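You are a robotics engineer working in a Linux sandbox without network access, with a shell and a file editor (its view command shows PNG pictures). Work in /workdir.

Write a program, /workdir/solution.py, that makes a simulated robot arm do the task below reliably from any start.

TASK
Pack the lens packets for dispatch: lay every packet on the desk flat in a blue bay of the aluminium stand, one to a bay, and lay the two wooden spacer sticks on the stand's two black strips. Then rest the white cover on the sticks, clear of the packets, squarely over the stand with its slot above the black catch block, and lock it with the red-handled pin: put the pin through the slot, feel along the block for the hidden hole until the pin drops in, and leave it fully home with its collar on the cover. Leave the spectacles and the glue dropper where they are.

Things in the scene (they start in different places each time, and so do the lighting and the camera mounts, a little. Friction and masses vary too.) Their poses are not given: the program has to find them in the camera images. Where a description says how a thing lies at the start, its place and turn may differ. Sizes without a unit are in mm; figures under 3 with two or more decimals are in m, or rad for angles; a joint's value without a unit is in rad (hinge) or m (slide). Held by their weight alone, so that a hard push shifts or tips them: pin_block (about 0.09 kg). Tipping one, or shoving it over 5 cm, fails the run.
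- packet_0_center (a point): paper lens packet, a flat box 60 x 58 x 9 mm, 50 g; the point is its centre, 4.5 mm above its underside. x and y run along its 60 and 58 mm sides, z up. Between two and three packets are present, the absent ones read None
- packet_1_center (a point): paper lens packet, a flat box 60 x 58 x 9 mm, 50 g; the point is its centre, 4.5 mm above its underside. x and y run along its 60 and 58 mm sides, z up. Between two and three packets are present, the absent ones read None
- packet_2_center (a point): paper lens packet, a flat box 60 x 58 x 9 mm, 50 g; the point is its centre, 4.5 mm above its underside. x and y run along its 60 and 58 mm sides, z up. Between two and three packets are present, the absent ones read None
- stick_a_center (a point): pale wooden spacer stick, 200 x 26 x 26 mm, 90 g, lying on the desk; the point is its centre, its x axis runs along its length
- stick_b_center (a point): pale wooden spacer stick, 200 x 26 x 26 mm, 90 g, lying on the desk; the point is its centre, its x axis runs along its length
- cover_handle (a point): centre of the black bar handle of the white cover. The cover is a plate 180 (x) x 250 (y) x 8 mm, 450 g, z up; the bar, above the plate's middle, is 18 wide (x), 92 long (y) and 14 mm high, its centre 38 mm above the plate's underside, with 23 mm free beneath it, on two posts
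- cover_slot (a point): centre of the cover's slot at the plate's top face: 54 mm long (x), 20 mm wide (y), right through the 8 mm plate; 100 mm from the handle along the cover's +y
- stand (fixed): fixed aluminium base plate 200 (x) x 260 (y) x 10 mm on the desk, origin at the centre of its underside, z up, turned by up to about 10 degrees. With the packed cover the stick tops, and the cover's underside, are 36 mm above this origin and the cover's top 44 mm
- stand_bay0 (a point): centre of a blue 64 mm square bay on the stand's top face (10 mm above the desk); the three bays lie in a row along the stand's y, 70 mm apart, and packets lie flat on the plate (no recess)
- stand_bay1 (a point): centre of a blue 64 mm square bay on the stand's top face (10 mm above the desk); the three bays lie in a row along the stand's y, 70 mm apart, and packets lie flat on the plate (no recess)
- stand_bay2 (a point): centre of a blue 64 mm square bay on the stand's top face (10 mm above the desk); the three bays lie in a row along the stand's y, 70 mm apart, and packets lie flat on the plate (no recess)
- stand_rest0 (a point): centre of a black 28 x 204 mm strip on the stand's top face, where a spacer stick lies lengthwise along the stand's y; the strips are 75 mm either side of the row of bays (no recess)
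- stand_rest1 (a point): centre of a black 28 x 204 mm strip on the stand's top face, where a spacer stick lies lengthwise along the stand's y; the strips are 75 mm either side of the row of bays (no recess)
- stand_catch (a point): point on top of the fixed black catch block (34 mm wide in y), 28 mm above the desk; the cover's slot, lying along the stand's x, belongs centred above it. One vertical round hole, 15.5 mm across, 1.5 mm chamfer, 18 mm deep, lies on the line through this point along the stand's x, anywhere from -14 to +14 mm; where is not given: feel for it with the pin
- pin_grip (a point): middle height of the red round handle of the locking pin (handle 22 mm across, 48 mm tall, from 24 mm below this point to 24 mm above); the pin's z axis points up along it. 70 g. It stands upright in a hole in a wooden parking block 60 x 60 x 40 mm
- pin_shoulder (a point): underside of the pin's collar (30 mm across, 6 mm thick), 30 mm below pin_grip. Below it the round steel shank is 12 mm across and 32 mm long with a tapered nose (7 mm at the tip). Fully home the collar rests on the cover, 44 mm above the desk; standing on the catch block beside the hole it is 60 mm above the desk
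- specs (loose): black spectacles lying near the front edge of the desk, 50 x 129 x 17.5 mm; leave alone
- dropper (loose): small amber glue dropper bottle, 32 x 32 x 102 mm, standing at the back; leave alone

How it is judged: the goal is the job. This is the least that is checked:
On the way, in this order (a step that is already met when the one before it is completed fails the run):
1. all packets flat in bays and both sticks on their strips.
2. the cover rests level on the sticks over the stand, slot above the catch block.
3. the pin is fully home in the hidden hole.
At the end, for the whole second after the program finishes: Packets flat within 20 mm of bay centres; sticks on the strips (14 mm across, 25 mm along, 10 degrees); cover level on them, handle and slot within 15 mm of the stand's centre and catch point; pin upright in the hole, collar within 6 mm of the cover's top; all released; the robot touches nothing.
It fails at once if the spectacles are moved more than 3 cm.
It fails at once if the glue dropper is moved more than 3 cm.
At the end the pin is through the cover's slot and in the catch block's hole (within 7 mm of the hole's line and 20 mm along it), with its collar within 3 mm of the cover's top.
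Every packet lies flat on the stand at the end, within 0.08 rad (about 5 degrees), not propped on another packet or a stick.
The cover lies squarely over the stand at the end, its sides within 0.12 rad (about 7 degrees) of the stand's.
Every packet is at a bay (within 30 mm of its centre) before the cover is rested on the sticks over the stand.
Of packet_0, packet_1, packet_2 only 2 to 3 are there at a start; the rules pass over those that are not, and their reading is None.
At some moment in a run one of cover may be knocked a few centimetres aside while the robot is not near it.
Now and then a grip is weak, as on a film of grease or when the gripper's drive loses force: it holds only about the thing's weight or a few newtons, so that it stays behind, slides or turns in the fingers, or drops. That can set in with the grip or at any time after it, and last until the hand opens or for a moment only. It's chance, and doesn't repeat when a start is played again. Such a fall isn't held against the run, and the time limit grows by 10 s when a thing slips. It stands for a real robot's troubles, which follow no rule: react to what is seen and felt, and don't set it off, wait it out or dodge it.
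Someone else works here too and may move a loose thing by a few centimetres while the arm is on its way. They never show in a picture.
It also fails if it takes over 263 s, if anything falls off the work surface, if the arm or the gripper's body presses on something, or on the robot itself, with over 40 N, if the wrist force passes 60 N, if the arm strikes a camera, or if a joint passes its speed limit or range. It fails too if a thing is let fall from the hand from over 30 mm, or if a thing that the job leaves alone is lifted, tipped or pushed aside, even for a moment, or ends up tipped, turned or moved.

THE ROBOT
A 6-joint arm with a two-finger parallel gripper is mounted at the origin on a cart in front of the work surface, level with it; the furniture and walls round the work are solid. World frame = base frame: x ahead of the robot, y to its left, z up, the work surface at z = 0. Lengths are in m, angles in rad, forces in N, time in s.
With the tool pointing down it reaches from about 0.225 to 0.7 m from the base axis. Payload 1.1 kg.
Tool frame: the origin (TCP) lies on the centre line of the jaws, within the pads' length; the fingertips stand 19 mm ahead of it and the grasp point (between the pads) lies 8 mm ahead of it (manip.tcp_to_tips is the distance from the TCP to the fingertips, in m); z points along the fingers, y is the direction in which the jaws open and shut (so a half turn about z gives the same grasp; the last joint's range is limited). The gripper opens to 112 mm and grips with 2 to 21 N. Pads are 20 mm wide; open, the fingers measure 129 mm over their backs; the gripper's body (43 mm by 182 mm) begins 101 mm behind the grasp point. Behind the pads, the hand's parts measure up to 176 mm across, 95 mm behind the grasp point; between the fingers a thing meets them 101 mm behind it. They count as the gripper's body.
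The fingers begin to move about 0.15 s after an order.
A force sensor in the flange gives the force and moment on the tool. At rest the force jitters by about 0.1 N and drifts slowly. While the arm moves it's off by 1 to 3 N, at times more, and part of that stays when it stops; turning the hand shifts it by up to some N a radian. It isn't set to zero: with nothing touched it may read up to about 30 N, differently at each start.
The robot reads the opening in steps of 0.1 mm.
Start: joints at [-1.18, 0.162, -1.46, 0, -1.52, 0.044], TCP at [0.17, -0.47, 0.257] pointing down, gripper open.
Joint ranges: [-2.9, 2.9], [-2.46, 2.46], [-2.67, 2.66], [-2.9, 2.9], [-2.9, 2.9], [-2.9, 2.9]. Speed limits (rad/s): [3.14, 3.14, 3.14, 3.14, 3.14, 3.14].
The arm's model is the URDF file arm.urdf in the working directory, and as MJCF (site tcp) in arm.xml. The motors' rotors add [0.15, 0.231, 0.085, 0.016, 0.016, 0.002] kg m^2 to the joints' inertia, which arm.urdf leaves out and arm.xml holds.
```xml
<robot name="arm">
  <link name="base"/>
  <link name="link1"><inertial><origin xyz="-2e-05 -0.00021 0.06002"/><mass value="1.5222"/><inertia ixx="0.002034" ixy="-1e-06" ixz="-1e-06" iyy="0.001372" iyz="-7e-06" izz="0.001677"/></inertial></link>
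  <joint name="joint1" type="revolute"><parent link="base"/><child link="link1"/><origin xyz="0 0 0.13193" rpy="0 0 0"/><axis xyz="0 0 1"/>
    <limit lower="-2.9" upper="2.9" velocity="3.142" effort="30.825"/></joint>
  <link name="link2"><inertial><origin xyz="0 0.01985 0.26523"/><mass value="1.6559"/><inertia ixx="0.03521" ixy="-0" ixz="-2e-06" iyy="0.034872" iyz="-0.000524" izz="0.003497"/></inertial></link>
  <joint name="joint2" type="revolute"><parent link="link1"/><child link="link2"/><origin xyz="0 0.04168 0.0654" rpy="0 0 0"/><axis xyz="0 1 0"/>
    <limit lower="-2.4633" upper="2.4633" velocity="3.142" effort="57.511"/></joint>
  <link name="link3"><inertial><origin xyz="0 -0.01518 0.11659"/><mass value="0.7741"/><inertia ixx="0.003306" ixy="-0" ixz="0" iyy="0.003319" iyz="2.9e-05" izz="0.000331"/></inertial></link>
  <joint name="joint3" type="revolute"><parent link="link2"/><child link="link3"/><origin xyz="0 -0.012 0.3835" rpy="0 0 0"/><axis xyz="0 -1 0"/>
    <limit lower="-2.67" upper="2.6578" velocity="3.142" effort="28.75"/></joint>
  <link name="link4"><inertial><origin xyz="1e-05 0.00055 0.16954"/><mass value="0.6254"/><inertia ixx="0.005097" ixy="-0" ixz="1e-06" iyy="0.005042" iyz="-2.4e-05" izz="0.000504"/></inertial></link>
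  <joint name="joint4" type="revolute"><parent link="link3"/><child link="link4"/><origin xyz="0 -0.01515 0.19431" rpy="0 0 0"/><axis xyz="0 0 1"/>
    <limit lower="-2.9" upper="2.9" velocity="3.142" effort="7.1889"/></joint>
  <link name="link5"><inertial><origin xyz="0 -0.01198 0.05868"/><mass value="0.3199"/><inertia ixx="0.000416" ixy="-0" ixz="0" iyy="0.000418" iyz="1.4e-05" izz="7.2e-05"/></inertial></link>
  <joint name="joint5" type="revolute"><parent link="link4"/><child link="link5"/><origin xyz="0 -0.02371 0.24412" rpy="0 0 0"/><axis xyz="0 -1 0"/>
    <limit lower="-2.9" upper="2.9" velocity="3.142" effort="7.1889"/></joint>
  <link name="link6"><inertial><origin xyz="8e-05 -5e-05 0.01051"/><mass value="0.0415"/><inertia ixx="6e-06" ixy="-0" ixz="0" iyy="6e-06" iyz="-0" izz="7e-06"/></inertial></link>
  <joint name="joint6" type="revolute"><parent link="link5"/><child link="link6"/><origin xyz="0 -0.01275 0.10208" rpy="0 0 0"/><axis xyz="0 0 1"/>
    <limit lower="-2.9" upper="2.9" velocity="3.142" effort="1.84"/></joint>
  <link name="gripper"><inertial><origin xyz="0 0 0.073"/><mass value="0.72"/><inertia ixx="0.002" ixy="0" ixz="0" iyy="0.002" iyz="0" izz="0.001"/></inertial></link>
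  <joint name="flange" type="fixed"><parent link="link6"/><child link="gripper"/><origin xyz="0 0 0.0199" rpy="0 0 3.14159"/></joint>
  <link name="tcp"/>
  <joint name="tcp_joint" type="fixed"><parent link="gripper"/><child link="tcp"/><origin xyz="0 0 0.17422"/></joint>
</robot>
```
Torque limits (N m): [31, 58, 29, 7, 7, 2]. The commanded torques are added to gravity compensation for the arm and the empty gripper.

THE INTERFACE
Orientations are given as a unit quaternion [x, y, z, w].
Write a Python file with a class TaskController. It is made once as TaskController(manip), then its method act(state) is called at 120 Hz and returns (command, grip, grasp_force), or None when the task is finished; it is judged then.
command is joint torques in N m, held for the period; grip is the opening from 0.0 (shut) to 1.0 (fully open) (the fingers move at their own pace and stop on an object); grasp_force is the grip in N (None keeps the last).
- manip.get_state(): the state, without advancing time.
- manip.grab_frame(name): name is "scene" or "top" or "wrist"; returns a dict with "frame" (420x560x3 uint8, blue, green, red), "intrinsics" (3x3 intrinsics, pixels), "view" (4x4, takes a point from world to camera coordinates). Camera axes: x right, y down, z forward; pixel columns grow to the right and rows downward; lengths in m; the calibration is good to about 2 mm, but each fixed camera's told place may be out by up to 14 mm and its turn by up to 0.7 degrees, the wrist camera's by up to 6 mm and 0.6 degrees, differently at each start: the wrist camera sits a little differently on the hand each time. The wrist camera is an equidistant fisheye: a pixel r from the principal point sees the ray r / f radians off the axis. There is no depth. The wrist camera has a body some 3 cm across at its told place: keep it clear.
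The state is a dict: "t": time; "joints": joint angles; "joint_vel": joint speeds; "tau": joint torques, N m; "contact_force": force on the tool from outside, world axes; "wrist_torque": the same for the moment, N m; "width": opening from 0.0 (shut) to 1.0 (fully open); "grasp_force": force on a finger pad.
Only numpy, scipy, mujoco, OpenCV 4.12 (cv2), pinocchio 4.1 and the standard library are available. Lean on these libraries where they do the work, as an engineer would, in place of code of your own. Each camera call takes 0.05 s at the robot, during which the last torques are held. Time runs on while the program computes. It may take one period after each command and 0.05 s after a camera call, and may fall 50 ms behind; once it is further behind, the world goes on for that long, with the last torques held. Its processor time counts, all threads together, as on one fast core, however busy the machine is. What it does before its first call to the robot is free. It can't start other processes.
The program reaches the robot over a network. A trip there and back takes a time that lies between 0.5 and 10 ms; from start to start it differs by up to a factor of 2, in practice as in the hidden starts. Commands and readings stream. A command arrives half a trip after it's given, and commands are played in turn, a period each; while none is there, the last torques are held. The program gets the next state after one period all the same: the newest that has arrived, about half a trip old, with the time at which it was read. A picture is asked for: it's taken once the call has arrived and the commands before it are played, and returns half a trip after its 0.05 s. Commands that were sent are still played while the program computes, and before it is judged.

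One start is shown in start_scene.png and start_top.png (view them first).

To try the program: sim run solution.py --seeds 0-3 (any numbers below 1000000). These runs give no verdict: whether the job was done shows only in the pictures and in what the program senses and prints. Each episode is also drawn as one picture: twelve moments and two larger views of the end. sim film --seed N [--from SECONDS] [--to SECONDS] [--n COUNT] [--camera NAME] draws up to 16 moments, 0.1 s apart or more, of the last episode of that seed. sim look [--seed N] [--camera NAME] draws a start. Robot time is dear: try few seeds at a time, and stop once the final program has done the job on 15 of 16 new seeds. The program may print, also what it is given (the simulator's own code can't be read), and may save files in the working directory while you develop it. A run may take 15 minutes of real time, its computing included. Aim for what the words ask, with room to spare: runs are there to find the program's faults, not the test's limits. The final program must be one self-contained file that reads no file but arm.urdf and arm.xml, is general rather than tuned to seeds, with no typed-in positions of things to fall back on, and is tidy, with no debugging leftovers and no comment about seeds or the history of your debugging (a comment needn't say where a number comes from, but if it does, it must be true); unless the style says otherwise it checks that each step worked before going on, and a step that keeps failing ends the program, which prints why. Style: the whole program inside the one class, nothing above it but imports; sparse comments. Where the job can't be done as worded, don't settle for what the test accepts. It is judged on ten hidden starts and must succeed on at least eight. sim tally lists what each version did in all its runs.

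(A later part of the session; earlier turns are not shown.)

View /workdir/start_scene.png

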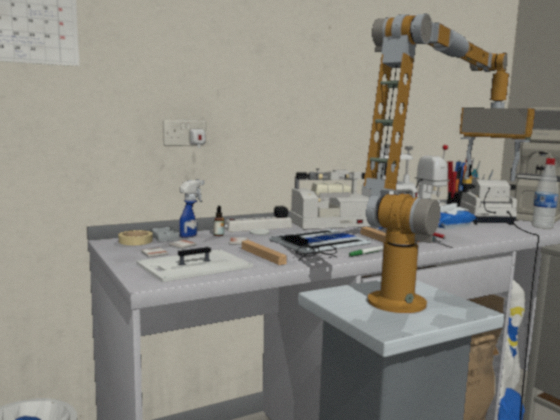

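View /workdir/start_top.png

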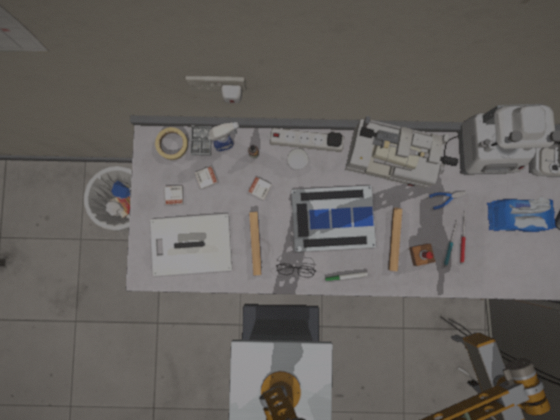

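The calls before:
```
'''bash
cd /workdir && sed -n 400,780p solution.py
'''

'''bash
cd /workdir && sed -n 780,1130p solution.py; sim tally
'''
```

```text
            yield from self.release()
        self.payload = 0.0

    # ---------------------------------------------------------------- the pin

    def lock(self):
        self.attempt("lock the cover", 5)
        if not (yield from self.take_pin()):
            yield from self.survey("pin", "cover")
            return False
        taken_at = self.pose.copy()
        height = self.STICK_TOP + 0.045 + self.PIN_TIP + 0.012
        check = self.on_stand(-0.05, self.SLOT_Y - 0.02, height)
        axis = (self.frame(*self.pose) @ self.pin_in_hand)[:3, 2]
        drawn = self.pose + 0.045 * np.r_[axis if axis[2] > 0.45 else (0, 0, 1), 0, 0]
        if not (yield from self.carry("pin", drawn, np.r_[drawn[:2], max(height, drawn[2]), drawn[3:]], check)):
            yield from self.survey("pin", "cover")
            return False
        view = yield from self.look()
        self.update_pin_in_hand(view)
        found = self.update_cover(view)
        if not (found and self.is_at("cover", self.things["cover"][0], self.stand, slack=0.0015)):
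            self.say("the cover has shifted: putting the pin back")
            yield from self.return_pin(taken_at, height)
            yield from self.survey("pin", "cover")
            return False
        if not (yield from self.feel_for_hole(height)):
            if self.holds("pin"):
                yield from self.return_pin(taken_at, height)
            self.payload = 0.0
            yield from self.survey("pin", "cover")
            return False
        yield from self.release()
        pin = self.on_stand(self.in_stand(self.pose)[0], self.SLOT_Y, self.PIN_HOME_Z)
        yield from self.move(self.at(self.pose[2] + 0.05))
        views = []
        for pose, opening in ((self.over_pin(pin), 0.05), (self.overview(self.stand, 0.18), 0.0)):
            yield from self.travel(pose, opening)
            views.append((yield from self.look()))
        seen = self.locate_pin(views, pin)
        if seen is not None and seen[4] == 0 and abs(seen[2] - pin[2]) < 0.005 and self.distance(seen, pin) < 0.008:
            if not self.update_cover(views[1]) or self.distance(self.things["cover"][0], self.stand) > 0.012:
                raise RuntimeError("the pin is home but the cover has moved off the stand's centre")
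            return True
        self.say("the pin is not home")
        yield from self.survey("pin", "cover")
        return False

    def take_pin(self):
        self.say("fetching the pin")
        pin = self.things["pin"][0]
        yield from self.travel(self.beside(self.over_pin(pin)), self.WIDTH["pin"] + self.JAW_ROOM["pin"])
        for _ in range(3):
            hover = self.over_pin(pin)
            views = []
            for pose in (self.beside(hover), hover):
                yield from self.move(pose)
                views.append((yield from self.look()))
            seen = self.locate_pin(views, pin)
            if seen is not None and self.distance(seen, hover) < 0.025:
                pin = seen
                break
            pin = seen if seen is not None else self.nearest(self.find("pin", views[1]), pin, 0.08)
            if pin is None:
                return False
        else:
            return False
        # A fallen pin is taken with the hand leaning towards its top, which saves some of the turn to upright.
        grasp = self.over_pin(pin)
        grasp[4] = min(pin[4], 0.35 if self.twist(grasp) < 1.9 else 0.15)
        grasp[:3] = pin[:3] - (0.007 if pin[4] else 0.012) * self.frame(*grasp)[:3, 2]
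        yield from self.move(np.r_[grasp[:2], pin[2] + 0.045, grasp[3:]])
        if (yield from self.descend(grasp[2], 5)) and self.pose[2] > grasp[2] + 0.004:
            return False
        if not (yield from self.grip("pin")):
            return False
        self.pin_in_hand = self.pin_as_taken = np.linalg.inv(self.frame(*self.pose)) @ self.frame(*pin[:3], grasp[3], pin[4])
        self.first_reading = self.read_pin_in_hand((yield from self.look()))
        if self.first_reading is None or abs(self.first_reading[0]) > 0.012:
            self.say("the pin is not centred in the fingers")
            yield from self.release()
            return False
        return True

    def over_pin(self, pin):
        bearing = np.arctan2(pin[1], pin[0])
        along = bearing + np.clip(self.wrap(pin[3] - bearing, 2 * np.pi), -self.MAX_TWIST, self.MAX_TWIST)
        return np.r_[pin[:2], pin[2] + 0.055, along if pin[4] else self.stand[3], 0]

    def beside(self, hover):
        back = self.frame(*hover)[:2, :2] @ (-0.06, 0.05)
        return np.r_[hover[:2] + back, max(hover[2], self.TRAVEL_Z), hover[3:]]

    def pin_edge(self, view, centre):
        expected = self.pixels(view, (view["world_to_camera"] @ np.r_[centre[:3], 1])[:3])
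        blobs = [blob for blob in self.blobs(view, self.masks("pin", view)[0]) if np.linalg.norm(blob - expected, axis=1).min() < 45]
        return self.rays(view, self.thin(max(blobs, key=len))) if blobs else None

    def locate_pin(self, views, guess):
        """The pin's place and lean from two pictures; None if they disagree."""
        edges = [self.pin_edge(view, guess) for view in views]
        if any(edge is None for edge in edges):
            return None
        placed = lambda x: self.frame(*x[:3], guess[3], x[3], x[4])

        def misfit(x):
            return np.concatenate([self.gaps(self.shapes["pin"], view["world_to_camera"] @ placed(x), edge) * view["focal"] - self.PIN_SWELL
                                   for view, edge in zip(views, edges)])

        quality = 0
        for lean in (guess[4], 0.7, -0.7):
            if quality < 0.8:
                fit = self.fit(misfit, np.r_[guess[:3], lean, 0], np.array([0.05, 0.05, 0.05, 1, 1]), tolerances=(15, 1.2))
                x, quality = fit if fit[1] > quality else (x, quality)
        if quality < 0.65:
            return None
        axis = placed(x)[:3, 2] * np.sign(placed(x)[2, 2])
        pin = np.r_[x[:3], np.arctan2(axis[1], axis[0]), np.arccos(axis[2])]
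        if pin[4] < 0.15:
            pin[4] = 0
            pin[2] = self.PIN_PARKED_Z if abs(pin[2] - self.PIN_PARKED_Z) < 0.003 else pin[2]
        elif pin[4] > 1.15 and sum(self.shank_evidence(view, pin) for view in views) < 0:
            pin[3:] = pin[3] + np.pi, np.pi - pin[4]
        return pin

    def read_pin_in_hand(self, view):
        """How far the pin appears to have slid along its axis and turned between the pads."""
        taken = view["hand"] @ np.diag([1.0, -1, -1, 1]) @ self.pin_as_taken
        edge = self.pin_edge(view, taken[:3, 3])
        if edge is None:
            return None
        placed = lambda x: view["world_to_camera"] @ taken @ self.frame(0, 0, 0, 0, x[1]) @ self.frame(0, 0, x[0])
        x, quality = self.fit(lambda x: self.gaps(self.shapes["pin"], placed(x), edge) * view["focal"] - self.PIN_SWELL,
                              np.zeros(2), np.array([0.02, 0.15]), tolerances=(20, 1.5))
        return x if quality > 0.4 else None

    def update_pin_in_hand(self, view):
        reading = self.read_pin_in_hand(view)
        if reading is not None:
            slide, turn = reading - self.first_reading
            self.pin_in_hand = self.pin_as_taken @ self.frame(0, 0, 0, 0, turn) @ self.frame(0, 0, slide)
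        return reading is not None

    def hand_for_pin(self, tip, yaw):
        """The hand pose that holds the pin upright with its tip at a point."""
        lean = np.clip(-np.arctan2(self.pin_in_hand[0, 2], self.pin_in_hand[2, 2]), -1.5, 0.6)
        reach = self.frame(0, 0, 0, yaw, lean) @ self.pin_in_hand @ [0, 0, -self.PIN_TIP, 1]
        return np.r_[tip[:3] - reach[:3], yaw, lean]

    def pin_tip_height(self):
        return (self.hand() @ np.diag([1.0, -1, -1, 1]) @ self.pin_in_hand @ [0, 0, -self.PIN_TIP, 1])[2]

    def feel_for_hole(self, height):
        """Taps along the catch block; the tapered nose finds the hole from up to 5 mm away."""
        yaw = self.stand[3] - (np.pi / 2 if abs(self.hand_for_pin(np.zeros(3), 0)[4]) > 0.25 else 0)
        slot = self.in_stand(self.frame(*self.things["cover"][0])[:2] @ [0, self.SLOT_Y, 0, 1])
        line = self.SLOT_Y + 0.4 * (slot[1] - self.SLOT_Y)
        taps = [(x, 0) for x in (0, 6, 12, -6, -12)] + [(x, y) for y in (1.5, -1.5) for x in (-15, -9, -3, 3, 9, 15)]
        over = lambda x, y, z: self.hand_for_pin(self.on_stand(x / 1000, line + y / 1000, z), yaw)
        if not (yield from self.carry("pin", over(0, 0, height - self.PIN_TIP))):
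            return False
        self.update_pin_in_hand((yield from self.look()))
        if not (yield from self.carry("pin", over(0, 0, self.COVER_TOP + 0.008))):
            return False
        for x, y in taps:
            yield from self.move(over(x, y, max(self.pin_tip_height(), self.CATCH_TOP + 0.004)))
            depth = yield from self.tap()
            if depth is None:
                self.say("the pin slipped")
                return False
            if depth > 0.011:
                self.say(f"the pin dropped in {x:+.0f} mm along the block")
                return True
            yield from self.move(self.at(self.pose[2] + 0.004 + max(depth, 0)))
        self.say("found no hole along the block")
        return False

    def tap(self):
        """Presses the pin down; returns how far its tip got below the block's top, or None if it was lost."""
        for _ in range(3):
            yield from self.wait(0.15)
            yield from self.descend(self.pose[2] - self.pin_tip_height() + 0.002, 7, speed=0.025,
                                    give=lambda: self.pin_tip_height() < self.CATCH_TOP - 0.001)
            felt = self.CATCH_TOP - self.pin_tip_height()
            if not self.holds("pin") or not self.update_pin_in_hand((yield from self.look())):
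                return None
            depth = self.CATCH_TOP - self.pin_tip_height()
            if depth < 0.011 and (abs(depth - felt) > 0.003 or not self.grip_is_firm()):
                self.say("the pin is sliding in the fingers: gripping it afresh where it stands")
                self.opening = self.width() + 0.005
                yield from self.wait(0.12)
                self.opening = 0.0
                yield from self.wait(0.45)
            elif not 0.004 < depth < 0.011:
                break
        return depth

    def return_pin(self, taken_at, height):
        shift = (self.frame(*taken_at) @ (self.pin_as_taken - self.pin_in_hand) @ [0, 0, -self.PIN_TIP, 1])[:3]
        target = np.r_[taken_at[:3] + shift, taken_at[3:]]
        height = max(height, target[2] + 0.045)
        if (yield from self.carry("pin", self.at(height), np.r_[target[:2], height, target[3:]], np.r_[target[:2], target[2] + 0.04, target[3:]])):
            yield from self.wait(0.3)
            yield from self.descend(target[2] - 0.003, 4, speed=0.03, give=lambda: True)
            yield from self.release()

    # ---------------------------------------------------------------- finding things

    def get_bearings(self):
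        """Finds the stand, calibrates the wrist camera on its bays and takes stock of the desk."""
        wrist = self.manip.grab_frame("wrist")
        self.mount = np.linalg.inv(wrist["view"] @ self.hand())
        top = self.manip.grab_frame("top")
        views = yield from self.sweep()
        self.white = np.median([view["tint"] for view in views], axis=0)
        self.stand = self.locate_stand(views)
        close_views = []
        for turn in (np.pi / 2, 0, -np.pi / 2):
            pose = self.on_stand(-0.04 * np.cos(turn), self.BAYS_Y[1] - 0.035 * np.sin(turn), 0.075, turn)
            yield from self.move(pose) if close_views else self.travel(pose, self.MAX_OPENING)
            close_views.append((yield from self.look()))
        self.calibrate(views + close_views)
        yield from self.survey("packet", "stick", "cover", "pin", views=[self.annotate(view) for view in views])
        self.map_clutter(top)
        self.say(f"found {len(self.things['packet'])} packets, both sticks, the cover and the pin")

    def sweep(self, x=0.56, z=0.25):
        views = []
        for y in np.array([-0.33, -0.11, 0.11, 0.33])[::1 if self.pose[1] < 0.11 else -1]:
            yield from self.travel(np.array([x, y, z, 0, 0]))
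            views.append((yield from self.look()))
        return views

    def overview(self, pose, z):
        return np.r_[pose[:2] - 0.065 * np.array([np.cos(self.stand[3]), np.sin(self.stand[3])]), z, self.stand[3], 0]

    def survey(self, *kinds, views=None):
        views = views or (yield from self.sweep())
        for fallback in ((0.46, 0.2), (0.54, 0.17), None):
            sightings = {kind: [self.find(kind, view) for view in views] for kind in kinds}
            found = {kind: self.merge(*sightings[kind]) for kind in kinds}
            if "packet" in kinds:
                self.expected["packet"] = min(3, max(self.expected["packet"], *(len(self.merge(picture)) for picture in sightings["packet"])))
            self.hidden = [kind for kind in kinds if len(found[kind]) < self.expected[kind]]
            known = bool(self.things)
            if known or not self.hidden:
                for kind in set(kinds) - set(self.hidden):
                    self.things[kind] = found[kind][:3 if kind == "packet" else self.expected[kind]]
            # A packet may lie under a stick or the other way round; the upper one is then moved first.
            if not self.hidden or (known and self.hidden in (["packet"], ["stick"]) and self.next_chore()):
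                break
            if fallback is None:
                raise RuntimeError(f"a {self.hidden[0]} is nowhere to be seen")
            views = views + (yield from self.sweep(*fallback))
        if "cover" in kinds:
            cover = self.things["cover"][0]
            if abs(self.slot_evidence(views, cover)) < 0.8:
                yield from self.travel(self.overview(cover, 0.18))
                views = views + [(yield from self.look())]
            cover[3] += np.pi * (self.slot_evidence(views, cover) < 0)

    def merge(self, *pictures):
        """The best sighting of each thing, allowing for its having been moved between two pictures."""
        kept = []
        sightings = [(score, number, pose) for number, picture in enumerate(pictures) for score, pose in picture]
        for _, number, pose in sorted(sightings, key=lambda sighting: -sighting[0]):
            if all(self.distance(pose, other) > (0.02 if source == number else 0.055) for source, other in kept):
                kept.append((number, pose))
        return [pose for _, pose in kept]

    def nearest(self, sightings, target, radius):
        poses = [pose for pose in self.merge(sightings) if self.distance(pose, target) < radius]
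        return min(poses, key=lambda pose: self.distance(pose, target), default=None)

    def locate_stand(self, views):
        squares = [[self.outline_on_plane(view, blob, self.STAND_TOP) for blob in self.blobs(view, self.masks("bays", view)[0])] for view in views]
        bays = self.merge(*([(-abs(length - 0.064) - abs(width - 0.064), centre) for centre, length, width, _ in picture
                             if 0.056 < width and length < 0.075] for picture in squares))
        for first in bays:
            for last in bays:
                row, middle = last - first, (last + first) / 2
                if row[1] > 0.12 and abs(np.linalg.norm(row) - 0.14) < 0.015 and any(self.distance(bay, middle) < 0.012 for bay in bays):
                    return np.r_[middle - self.BAYS_Y[1] * row / np.linalg.norm(row), 0, np.arctan2(-row[0], row[1]), 0]
        raise RuntimeError("cannot see the stand's three bays")

    def calibrate(self, views):
        """Solves for the wrist camera's true mounting together with the stand's pose."""
        sightings = []
        for view in views:
            blobs = [blob for blob in self.blobs(view, self.masks("bays", view)[0])
                     if np.all(np.abs(self.in_stand(self.outline_on_plane(view, blob, self.STAND_TOP)[0]) - (0, self.BAYS_Y[1])) < (0.04, 0.11))]
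            if blobs:
                sightings.append((view, self.rays(view, self.thin(np.vstack(blobs), 300))))

        def misfit(x):
            stand = self.frame(x[6], x[7], 0, x[8])
            return np.concatenate([self.gaps(self.shapes["bays"], self.frame(*x[:6]) @ view["view"] @ stand, edge) * view["focal"] - x[9]
                                   for view, edge in sightings])

        x = np.r_[np.zeros(6), self.stand[[0, 1, 3]], 0]
        spread = np.array([0.004] * 3 + [0.007] * 3 + [0.05, 0.05, 0.2, 1])
        x, quality = self.fit(misfit, x, spread, tolerances=(8, 1))
        if quality < 0.7:
            raise RuntimeError("the wrist camera's views of the stand do not agree")
        self.correction, self.stand = self.frame(*x[:6]), np.array([x[6], x[7], 0, x[8], 0])

    def map_clutter(self, top):
        """Notes from overhead where the blue spray bottle and dark things such as the dropper stand, behind the stand."""
        image = cv2.GaussianBlur(top["frame"].astype(np.float32), (0, 0), 0.8) / self.white
        blue, green, red = image.reshape(-1, 3).T
        camera = np.linalg.inv(top["view"])
        rows, columns = np.indices(image.shape[:2]).reshape(2, -1)
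        rays = np.c_[columns, rows, np.ones(len(rows))] @ np.linalg.inv(top["intrinsics"]).T @ camera[:3, :3].T
        on_plane = lambda z: camera[:2, 3] + rays[:, :2] * (z - camera[2, 3]) / rays[:, 2:]
        is_blue = blue - red > 0.1 * (blue + red) + 3
        # The bays show how far the overhead camera's told pose is out.
        bays = on_plane(self.STAND_TOP)[is_blue]
        bays = bays[np.all(np.abs(self.in_stand(bays)) < (0.08, 0.17), axis=1)]
        points = on_plane(0.05) + (self.on_stand(0, self.BAYS_Y[1], 0)[:2] - bays.mean(0) if len(bays) else 0)
        behind = (points[:, 0] > self.stand[0] + 0.08) & (np.linalg.norm(points, axis=1) < 0.83) & (np.abs(points[:, 1]) < 0.5)
        points, is_blue, shade, warmth = points[behind], is_blue[behind], green[behind] / np.median(green[behind]), 1 - blue[behind] / red[behind]
        is_dark = (shade < 0.4) | ((shade < 0.6) & (warmth > 0.15))
        for pose, half in [(self.stand, (0.1, 0.13))] + [(pose, self.HALF_SIZE[kind]) for kind in self.HALF_SIZE for pose in self.things[kind]]:
            is_dark &= np.any(np.abs(self.relative(points, pose)) > np.add(half, 0.015), axis=1)
        self.blue_clutter, self.dark_clutter = (np.unique(np.round(points[mask] / 0.007), axis=0) * 0.007 for mask in (is_blue, is_dark))

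    def support(self, kind, pose):
        """The height of the surface that a thing at this place would rest on."""
        x, y = np.abs(self.in_stand(pose))
        if kind == "cover":
            return self.STICK_TOP if x < 0.02 and y < 0.09 else 0.0
        for cover in self.things.get("cover", []):
            if np.all(np.abs(self.relative(pose, cover)) < self.HALF_SIZE["cover"]) and (kind == "pin" or cover[2] == 0):
                return cover[2] + self.COVER_TOP - self.STICK_TOP
        return self.STAND_TOP if x < 0.1 and y < 0.13 else 0.0

    def find(self, kind, view):
        """Fits the thing's silhouette to each blob of its colour; returns (score, pose) pairs."""
        face_z, lengths, widths = {"packet": (0.009, (0.04, 0.07), (0.007, 0.02)), "stick": (0.013, (0.14, 0.27), (0.02, 0.06)),
                                   "cover": (0.038, (0.075, 0.13), (0.014, 0.06)), "pin": (0.05, (0.018, 0.1), (0.016, 0.036))}[kind]
        sightings = []
        for mask in self.masks(kind, view):
            for blob in self.blobs(view, mask):
                floor = self.support(kind, self.outline_on_plane(view, blob, face_z + 0.01)[0])
                centre, length, width, heading = self.outline_on_plane(view, blob, face_z + (kind != "pin") * floor)
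                if not (lengths[0] < length < lengths[1] and widths[0] < width < widths[1] and centre[0] > 0.22 and np.linalg.norm(centre) < 0.76):
                    continue
                starts = [np.r_[centre, floor, heading - np.pi / 2 * (kind == "cover"), 0]]
                if kind == "cover" and not self.on_white_plate(view, starts[0]):
                    continue
                if kind == "stick" and length < 0.195:
                    starts = [starts[0] + end * (0.2 - length) / 2 * np.r_[np.cos(heading), np.sin(heading), 0, 0, 0] for end in (-1, 1)]
                if kind == "pin":
                    upright = self.PIN_HOME_Z if floor > self.STICK_TOP else self.PIN_PARKED_Z
                    starts = [np.r_[self.outline_on_plane(view, blob, z)[0], z, heading, lean]
                              for z, lean in ((upright, 0), (floor + self.PIN_LYING_Z, np.pi / 2), (floor + 0.03, 0.8), (floor + 0.03, -0.8))]
                score, pose = max((self.fit_pose(kind, view, blob, start) for start in starts), key=lambda fit: fit[0])
                if score < 0.55 or not -0.02 < pose[2] < 0.11:
                    continue
                if kind == "packet":
                    pose = self.packet_from_stripe(view, pose)
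                elif kind == "pin" and (pose[4] < 0 or (pose[4] > 1 and self.shank_evidence(view, pose) < 0)):
                    pose[3:] = pose[3] + np.pi, abs(pose[4])
                if pose is not None:
                    sightings.append((score - 0.6 * self.distance(pose, view["eye"]), pose))
        return sightings

    def fit_pose(self, kind, view, blob, start):
        edge = self.rays(view, self.thin(blob))
        placed = lambda x: view["world_to_camera"] @ self.frame(*x[:4], start[4])
        swell = self.PIN_SWELL if kind == "pin" else -0.5
        x, quality = self.fit(lambda x: self.gaps(self.shapes[kind], placed(x), edge) * view["focal"] - x[4],
                              np.r_[start[:4], swell], np.array([0.1, 0.1, 0.006, 1, 0.4]), tolerances=(12, 1.2))
        corners = self.shapes[kind][0] @ placed(x)[:3, :3].T + placed(x)[:3, 3]
        perimeter = cv2.arcLength(cv2.convexHull(self.pixels(view, corners).astype(np.float32)), True)
        in_sight = min(1.0, len(blob) / (0.9 * perimeter))
        score = quality * in_sight - 0.2 * max(abs(x[4] - swell) - 0.7, 0) - 0.12 * (0 < abs(start[4]) < 1)
        # Height from apparent size is rough: unless clearly raised, the thing rests where it is expected to.
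        middle = x[2] + self.shapes[kind][0][:, 2].mean()
        if x[2] < start[2] + 0.03 * (view["eye"][2] - middle):
            x[:2] += (view["eye"][:2] - x[:2]) * (start[2] - x[2]) / (view["eye"][2] - middle)
```

```text
            x[:2] += (view["eye"][:2] - x[:2]) * (start[2] - x[2]) / (view["eye"][2] - middle)
            score, x[2] = score - 10 * max(start[2] - x[2] - 0.012, 0), start[2]
        return score, np.r_[x[:4], start[4]]

    def on_white_plate(self, view, cover):
        """Tells the cover's handle from the stand's black parts by the plain plate round it."""
        patch = self.patch(view, cover, (-0.075, 0.075), (-0.075, 0.075), 0.008)[::3, ::3] / self.white
        ring = np.r_[patch[:, :10].reshape(-1, 3), patch[:, -10:].reshape(-1, 3)]
        ring = ring[~np.isnan(ring[:, 0])]
        return len(ring) > 550 and np.mean((ring[:, 0] < 1.35 * ring[:, 2]) & (ring.max(1) > 0.3 * np.percentile(ring, 90))) > 0.93

    def packet_from_stripe(self, view, stripe):
        """The packet lies on the side of its stripe that bears a line of print and a bar code."""
        scores = []
        for turn in (0, np.pi):
            grey = self.patch(view, stripe + [0, 0, 0, turn, 0], (-0.021, 0.008), (-0.05, 0), 0.009).mean(2)[::-1]
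            texture = lambda rows: np.percentile(np.abs(np.log(grey[rows, 2:].mean(0) / grey[rows, :-2].mean(0))), 65)
            scores.append(np.nan_to_num(np.sqrt(texture(slice(40, 45)) * texture(slice(14, 17)))))
        if max(scores) < max(0.02, 1.5 * min(scores)):
            return None
        pose = stripe + [0, 0, 0, np.pi * np.argmax(scores), 0]
        pose[:2] = self.frame(*pose)[:2] @ [0, -self.STRIPE_Y, 0, 1]
        return pose

    def slot_evidence(self, views, cover):
        """Positive if a slot's four edges show more clearly at the cover's +y end than at the other."""
        ends = []
        for y in (self.SLOT_Y, -self.SLOT_Y):
            strengths = []
            for view in views:
                patch = np.log(self.patch(view, cover, (-0.036, 0.036), (y - 0.018, y + 0.018), 0.008) + 5)
                if not np.isnan(patch).any():
                    along = np.linalg.norm(np.median(patch[2:, 14:58] - patch[:-2, 14:58], axis=1), axis=1)
                    across = np.linalg.norm(np.median(patch[11:25, 2:] - patch[11:25, :-2], axis=0), axis=1)
                    edges = along[2:13].max(), along[22:33].max(), across[3:14].max(), across[57:68].max()
                    strengths.append(np.mean(np.log(np.array(edges) + 0.02)))
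            if not strengths:
                return 0.0
            ends.append(np.mean(strengths))
        return ends[0] - ends[1]

    def shank_evidence(self, view, pin):
        """Positive if the collar and shank of a lying pin show at the end opposite its heading."""
        strengths = []
        for turn in (0, np.pi):
            patch = self.patch(view, np.r_[pin[:3], pin[3] + turn, 0], (-0.056, -0.026), (-0.012, 0.012), 0).mean(2)
            strengths.append(np.abs(np.median(np.nan_to_num(np.diff(patch, axis=0)), axis=1)).sum())
        return strengths[0] - strengths[1]

    # ---------------------------------------------------------------- pictures

    def look(self):
        yield from self.wait(0.12)
        for _ in range(100):
            if abs(self.width() - self.opening) < 0.003 or self.payload:
                break
            yield
        # With the servo off, joint friction keeps the arm still while the picture is taken and studied.
        self.coasting = True
        yield from self.wait(0.025)
        view = dict(self.manip.grab_frame("wrist"), width=self.width())
        self.coasting = False
        view["focal"], view["centre"] = view["intrinsics"][0, 0], view["intrinsics"][:2, 2]
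        view["hand"] = np.linalg.inv(self.mount @ view["view"])
        view["image"] = cv2.GaussianBlur(view["frame"].astype(np.float32), (0, 0), 0.6)
        tint = np.median(view["image"][:300:4, ::4].reshape(-1, 3), axis=0)
        view["tint"] = tint / tint.mean()
        return self.annotate(view)

    def annotate(self, view):
        """Adds the calibrated camera pose and the part of the picture that the hand does not hide."""
        view["world_to_camera"] = self.correction @ view["view"]
        view["eye"] = np.linalg.inv(view["world_to_camera"])[:3, 3]
        to_camera = self.correction @ np.linalg.inv(self.mount)
        hidden = np.zeros(view["frame"].shape[:2], np.uint8)
        # Finger cross-sections: distance behind the tip, half width, inner face and outer face.
        sections = [(0, 0.009, 0, 0.0065), (0.024, 0.009, 0, 0.009), (0.055, 0.008, 0.001, 0.015), (0.1, 0.007, 0.002, 0.014)]
        parts = [[(sx * half, side * (view["width"] / 2 + y), -back) for back, half, *faces in pair for y in faces for sx in (-1, 1)]
                 for pair in zip(sections, sections[1:]) for side in (-1, 1)]
        parts += [[(x, y, -0.106) for x in (0.016, -0.03) for y in (left, left + 0.02)] for left in np.arange(-0.09, 0.08, 0.02)]
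        for part in parts:
            corners = self.pixels(view, np.array(part) @ to_camera[:3, :3].T + to_camera[:3, 3])
            cv2.fillConvexPoly(hidden, cv2.convexHull(np.round(corners).astype(np.int32)), 1)
        hidden[[0, -1]] = hidden[:, [0, -1]] = 1
        view["clear"] = 1 - cv2.dilate(hidden, np.ones((5, 5), np.uint8))
        view["inner"] = cv2.erode(view["clear"], np.ones((5, 5), np.uint8))
        return view

    def masks(self, kind, view):
        image = view["image"] / self.white
        blue, green, red = cv2.split(image.astype(np.float32))
        level = np.percentile(green[::4, ::4][view["clear"][::4, ::4] > 0], 92)
        if kind == "bays":
            return [blue - red > 0.17 * (blue + red) + 0.02 * level]
        if kind == "cover":
            return [np.maximum(red, blue) < share * level for share in (0.27, 0.38, 0.5)]
        warmth = red - blue
        hue = (green - blue) / np.maximum(warmth, 1)
        tinted = lambda saturation: (warmth > saturation * red) & (warmth > 0.04 * level)
        if kind == "stick":
            return [tinted(saturation) & (hue > 0.47) for saturation in (0.13, 0.2)]
        if kind == "packet":
            return [cv2.morphologyEx((tinted(0.27) & (hue > 0.09) & (hue < 0.34)).astype(np.uint8), cv2.MORPH_CLOSE, np.ones((3, 3), np.uint8)) > 0]
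        return [tinted(0.16) & (hue < 0.13)]

    @staticmethod
    def blobs(view, mask):
        """The outline pixels of each region, without those that border on the hand or the picture's edge."""
        contours, hierarchy = cv2.findContours(mask.astype(np.uint8) & view["clear"], cv2.RETR_CCOMP, cv2.CHAIN_APPROX_NONE)
        outlines = [contour[:, 0] for i, contour in enumerate(contours) if hierarchy[0, i, 3] < 0 and cv2.contourArea(contour) > 100]
        outlines = [outline[view["inner"][outline[:, 1], outline[:, 0]] > 0] for outline in outlines]
        return [outline.astype(float) for outline in outlines if len(outline) > 25]

    @staticmethod
    def thin(points, count=160):
        return points[np.linspace(0, len(points) - 1, min(count, len(points))).astype(int)]

    @staticmethod
    def pixels(view, points):
        radius = np.linalg.norm(points[..., :2], axis=-1, keepdims=True) + 1e-9
        return view["centre"] + view["focal"] * np.arctan2(radius, points[..., 2:]) * points[..., :2] / radius

    @staticmethod
    def rays(view, pixels):
        """Fisheye pixels as points on the plane z = 1 in front of the camera."""
        offset = (pixels - view["centre"]) / view["focal"]
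        angle = np.linalg.norm(offset, axis=1, keepdims=True) + 1e-9
        return offset * np.tan(angle) / angle

    def outline_on_plane(self, view, blob, z):
        """Centre, length, width and heading of the tightest rectangle round a blob lying at a height."""
        rays = np.c_[self.rays(view, blob), np.ones(len(blob))] @ view["world_to_camera"][:3, :3]
        points = view["eye"][:2] + rays[:, :2] * (z - view["eye"][2]) / np.minimum(rays[:, 2:], -0.05)
        centre, (a, b), angle = cv2.minAreaRect((points * 1000).astype(np.float32))
        return np.array(centre) / 1000, max(a, b) / 1000, min(a, b) / 1000, np.radians(angle + 90 * (a < b))

    def patch(self, view, pose, xs, ys, z):
        """The picture resampled at 1 mm over a rectangle in a thing's frame; NaN where it is out of sight."""
        x, y = np.meshgrid(np.arange(xs[0], xs[1] + 1e-6, 0.001), np.arange(ys[0], ys[1] + 1e-6, 0.001))
        to_camera = view["world_to_camera"] @ self.frame(*pose)
        pixels = self.pixels(view, np.stack([x, y, np.full_like(x, z)], -1) @ to_camera[:3, :3].T + to_camera[:3, 3]).astype(np.float32)
        patch = cv2.remap(view["image"], pixels, None, cv2.INTER_LINEAR)
        patch[cv2.remap(view["clear"], pixels, None, cv2.INTER_NEAREST) == 0] = np.nan
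        return patch

    @staticmethod
    def gaps(parts, to_camera, edge):
        """Signed angles from outline points to the silhouette of a union of convex parts."""
        gaps = []
        for part in parts:
            points = part @ to_camera[:3, :3].T + to_camera[:3, 3]
            points = points[:, :2] / np.maximum(points[:, 2:], 0.01)
            hull = points[cv2.convexHull(points.astype(np.float32), returnPoints=False)[:, 0]]
            sides = np.concatenate([hull[1:], hull[:1]]) - hull
            normals = sides[:, ::-1] * (1, -1) / (np.hypot(*sides.T)[:, None] + 1e-12)
            gaps.append((edge @ normals.T - (hull * normals).sum(1)).max(1))
        return np.min(gaps, axis=0) / (1 + (edge ** 2).sum(1)) ** 0.75

    @staticmethod
    def fit(misfit, start, spread, tolerances):
        """Robust least squares on pixel errors with a prior; returns the solution and its share of inliers."""
        step = np.zeros(len(start))
        for tolerance in tolerances:
            def residuals(step):
                errors = misfit(start + step * spread) / tolerance
                return np.r_[np.sign(errors) * np.sqrt(np.log1p(errors ** 2)), step / tolerance]
            step = least_squares(residuals, step, method="lm", x_scale="jac", ftol=1e-3, max_nfev=12 * len(start)).x
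        solution = start + step * spread
        return solution, np.mean(np.exp(-(misfit(solution) / 1.5) ** 2))

    # ---------------------------------------------------------------- geometry

    @staticmethod
    def box(length, width, bottom, top, y=0.0):
        return np.array([(sx * length / 2, y + sy * width / 2, z) for sx in (-1, 1) for sy in (-1, 1) for z in {bottom, top}])

    def bevelled(self, length, width, bottom, top, bevel):
        return np.vstack([self.box(length - 2 * x, width - 2 * y, bottom + z, top - z) for x, y, z in bevel * (1 - np.eye(3))])

    @staticmethod
    def cylinder(radius, bottom, top, y=0.0):
        return np.array([(radius * np.cos(a), y + radius * np.sin(a), z) for a in np.arange(24) * np.pi / 12 for z in (bottom, top)])

    @staticmethod
    def frame(x, y, z, yaw=0.0, pitch=0.0, roll=0.0):
        frame = np.eye(4)
        frame[:3, :3] = cv2.Rodrigues(np.array([0, 0, float(yaw)]))[0] @ cv2.Rodrigues(np.array([roll, pitch, 0.0]))[0]
        frame[:3, 3] = x, y, z
        return frame

    @staticmethod
    def wrap(angle, period):
        return (angle + period / 2) % period - period / 2

    @staticmethod
    def distance(a, b):
        return np.hypot(a[0] - b[0], a[1] - b[1])

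    def on_stand(self, x, y, z, yaw=0.0):
        return np.r_[self.frame(*self.stand)[:3] @ [x, y, z, 1], self.stand[3] + yaw, 0]

    def relative(self, points, pose):
        return (points[..., :2] - pose[:2]) @ self.frame(*pose)[:2, :2]

    def in_stand(self, points):
        return self.relative(points, self.stand)

    def footprint(self, kind, pose):
        half_x, half_y = self.HALF_SIZE[kind]
        grid = np.stack(np.meshgrid(np.linspace(-half_x, half_x, 15), np.linspace(-half_y, half_y, 15)), -1).reshape(-1, 2)
        return pose[:2] + grid @ self.frame(*pose)[:2, :2].T

    # ---------------------------------------------------------------- motion

    def wait(self, seconds):
        for _ in range(round(seconds / self.DT)):
            yield

    def at(self, z):
        return np.r_[self.pose[:2], z, self.pose[3:]]

    def bumped(self):
        return np.linalg.norm(self.force - self.slow_force) > 14

    def travel(self, pose, opening=0.0):
        """Moves the empty hand over the top of everything on the desk."""
        path = [np.r_[end[:2], self.TRAVEL_Z, end[3:]] for end in (self.pose, pose) if end[2] < self.TRAVEL_Z - 0.005]

        def watch():
            if self.pose[2] > self.TRAVEL_Z - 0.02:
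                self.opening = opening
            return self.bumped()

        if (yield from self.move(*path, pose, stop=watch)):
            return True
        self.say("the hand bumped into something")
        yield from self.move(self.at(self.pose[2] + 0.06))
        self.attempt("move freely", 3)
        return False

    @staticmethod
    def blend(poses, pace=1.0):
        """Overlapping minimum-jerk legs through the poses: their duration, and the pose as a function of time."""
        poses = np.array(poses, float)
        legs = np.diff(poses, axis=0)
        length = np.linalg.norm(legs[:, :3], axis=1)
        twist = np.abs(np.diff(np.arctan2(poses[:, 1], poses[:, 0]) - poses[:, 3])) + 2 * np.abs(legs[:, 4])
        span = np.max([length / 0.27, np.sqrt(length / 0.25), twist / 1.05, np.sqrt(twist / 1.5)], axis=0) / pace + 0.08
        begin = np.r_[0, np.cumsum(span[:-1] - 0.35 * np.minimum(span[:-1], span[1:]))]

        def path(clock):
            u = np.clip((clock - begin) / span, 0, 1)
            return poses[0] + (u ** 3 * (10 - 15 * u + 6 * u * u)) @ legs

        return begin[-1] + span[-1], path

    def move(self, *poses, pace=1.0, stop=None):
        """Runs through the poses; brakes early, returning False, if stop() turns true."""
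        duration, path = self.blend([self.pose, *poses], pace)
        if duration > 0.5 and any(abs(pose[4]) > 0.1 for pose in (self.pose, *poses)):
            # A leaning hand can pass near the wrist's singularity, where the joints must turn much faster than it does.
            joints = [self.q_ref]
            for sample in path(np.linspace(0, duration, 31)[1:, None]):
                joints.append(self.solve(sample, joints[-1]))
            fastest = np.abs(np.diff(joints, axis=0)).max() * 30 / duration
            duration, path = self.blend([self.pose, *poses], pace * np.clip(1.7 / fastest, 0.25, 1))
        clock, rate, stopped = 0.0, 1.0, False
        while clock < duration and rate > 0:
            stopped = stopped or (stop is not None and stop())
            rate -= stopped * self.DT / 0.15
            clock += rate * self.DT
            self.pose = path(clock)
            yield
        return not stopped

    def descend(self, z, limit, speed=0.055, expect=None, give=None):
        """Lowers the hand to a height; stops early, returning True, when it is held up by the force limit.

        It slows on nearing the expected contact, and yields to sideways forces while give() is true.
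        """
        tare, velocity = self.force.copy(), 0.0
        while self.pose[2] > z:
            push = self.force - tare
            if push[2] > limit or self.hand()[2, 3] > self.pose[2] + 0.007:
                self.integral[1:] = 0
                yield from self.move(self.at(self.hand()[2, 3]))
                return True
            wanted = min(speed, np.sqrt(0.5 * (self.pose[2] - z)) + 0.004)
            if expect is not None:
                wanted = min(wanted, 0.02 + 5 * max(self.pose[2] - expect - 0.002, 0))
            velocity = min(wanted, velocity + 0.5 * self.DT)
            self.pose[2] -= velocity * self.DT
            if give is not None and give():
                self.pose[:2] += np.clip(0.004 * (push[:2] - np.clip(push[:2], -1, 1)), -0.012, 0.012) * self.DT
            yield
        yield from self.wait(0.08)
        return self.force[2] - tare[2] > 0.6 * limit or self.hand()[2, 3] > z + 0.003

    # ---------------------------------------------------------------- servo

    def kinematics(self, q):
        self.data.qpos[:] = q
        mujoco.mj_kinematics(self.model, self.data)
        mujoco.mj_comPos(self.model, self.data)
        hand, jacobian = np.eye(4), np.zeros((6, 6))
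        hand[:3, :3] = self.data.site_xmat[0].reshape(3, 3)
        hand[:3, 3] = self.data.site_xpos[0] + self.tips * hand[:3, 2]
        mujoco.mj_jac(self.model, self.data, jacobian[:3], jacobian[3:], hand[:3, 3].copy(), self.model.site_bodyid[0])
        return hand, jacobian

    def hand(self):
        return self.kinematics(self.state["joints"])[0]

    def solve(self, pose, q, steps=2):
        goal = self.frame(*pose) @ np.diag([1.0, -1, -1, 1])
        for _ in range(steps):
            hand, jacobian = self.kinematics(q)
            error = np.r_[goal[:3, 3] - hand[:3, 3], Rotation.from_matrix(goal[:3, :3] @ hand[:3, :3].T).as_rotvec()]
            q = q + jacobian.T @ np.linalg.solve(jacobian @ jacobian.T + 1e-6 * np.eye(6), error)
        return q

    def torques(self):
        q, motor_speed = np.asarray(self.state["joints"]), np.asarray(self.state["joint_vel"])
        reach = self.model.jnt_range[:, 1] - 0.05
        q_ref = np.clip(self.solve(self.pose, self.q_ref), -reach, reach)
        v_ref = np.clip((q_ref - self.q_ref) / self.DT, -2.3, 2.3)
        a_ref = np.clip((v_ref - self.v_ref) / self.DT, -10, 10)
        # The readings lag the commands by about a period, so they are compared with the last reference.
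        error = self.q_ref - q
        self.q_ref, self.v_ref = self.q_ref + v_ref * self.DT, v_ref
        load = self.kinematics(q)[1][2] * self.payload * 9.81
        self.steady = 0 if self.coasting else self.steady + 1
        change, self.last_error = (error - self.last_error) / self.DT, error
        self.drift = self.drift + 0.6 * (np.clip(change, -0.3, 0.3) - self.drift) if self.steady > 2 else np.zeros(6)
        if self.coasting:
            return load
        mujoco.mj_forward(self.model, self.data)
        coulomb = self.COULOMB + self.COULOMB_PER_LOAD * np.abs(self.data.qfrc_bias + load)
        spring, inertial = np.zeros((2, 6))
        mujoco.mj_mulM(self.model, self.data, spring, 450 * error)
        mujoco.mj_mulM(self.model, self.data, inertial, a_ref + 17 * (v_ref - motor_speed) + 22 * self.drift)
        spring += self.WRIST_STIFFNESS * error
        self.integral = np.clip(self.integral + self.INTEGRAL_RATE * spring * self.DT, -coulomb, coulomb)
        friction = self.VISCOUS * v_ref + 0.8 * coulomb * np.tanh((v_ref + self.PULL_IN * error) / 0.02)
        return np.clip(inertial + spring + self.integral + friction + load, -self.TORQUE_LIMIT, self.TORQUE_LIMIT)
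version 1, dev/probe.py: 1 runs, on seeds 6; peak wrist force 1 N, highest fall 0 mm, largest shift of a thing to be left alone 0 mm
version 2, dev/probe2.py: 3 runs, on seeds 1,4,8; peak wrist force 2 N, highest fall 0 mm, largest shift of a thing to be left alone 0 mm
version 3, dev/traced.py: 1 runs, on seeds 1; peak wrist force 1 N, highest fall 0 mm, largest shift of a thing to be left alone 0 mm
version 4, dev/traced.py: 1 runs, on seeds 1; peak wrist force 2 N, highest fall 0 mm, largest shift of a thing to be left alone 0 mm
version 5, dev/traced.py: 1 runs, on seeds 1; peak wrist force 8 N, highest fall 0 mm, largest shift of a thing to be left alone 0 mm
version 6, dev/traced.py: 3 runs, on seeds 2-4; peak wrist force 7 N, highest fall 0 mm, largest shift of a thing to be left alone 1 mm
version 7, dev/traced.py: 1 runs, on seeds 5; peak wrist force 14 N, highest fall 37 mm, largest shift of a thing to be left alone 0 mm
version 8, dev/traced.py: 1 runs, on seeds 7; peak wrist force 7 N, highest fall 71 mm, largest shift of a thing to be left alone 1 mm
version 9, dev/traced.py: 4 runs, on seeds 10-13; peak wrist force 7 N, highest fall 0 mm, largest shift of a thing to be left alone 6 mm
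version 10, dev/traced.py: 6 runs, on seeds 13,100,110-111,117-118; peak wrist force 19 N, highest fall 0 mm, largest shift of a thing to be left alone 1 mm
version 11, dev/traced.py: 2 runs, on seeds 100,117; peak wrist force 6 N, highest fall 0 mm, largest shift of a thing to be left alone 0 mm
The program as it stands hasn't run.
```

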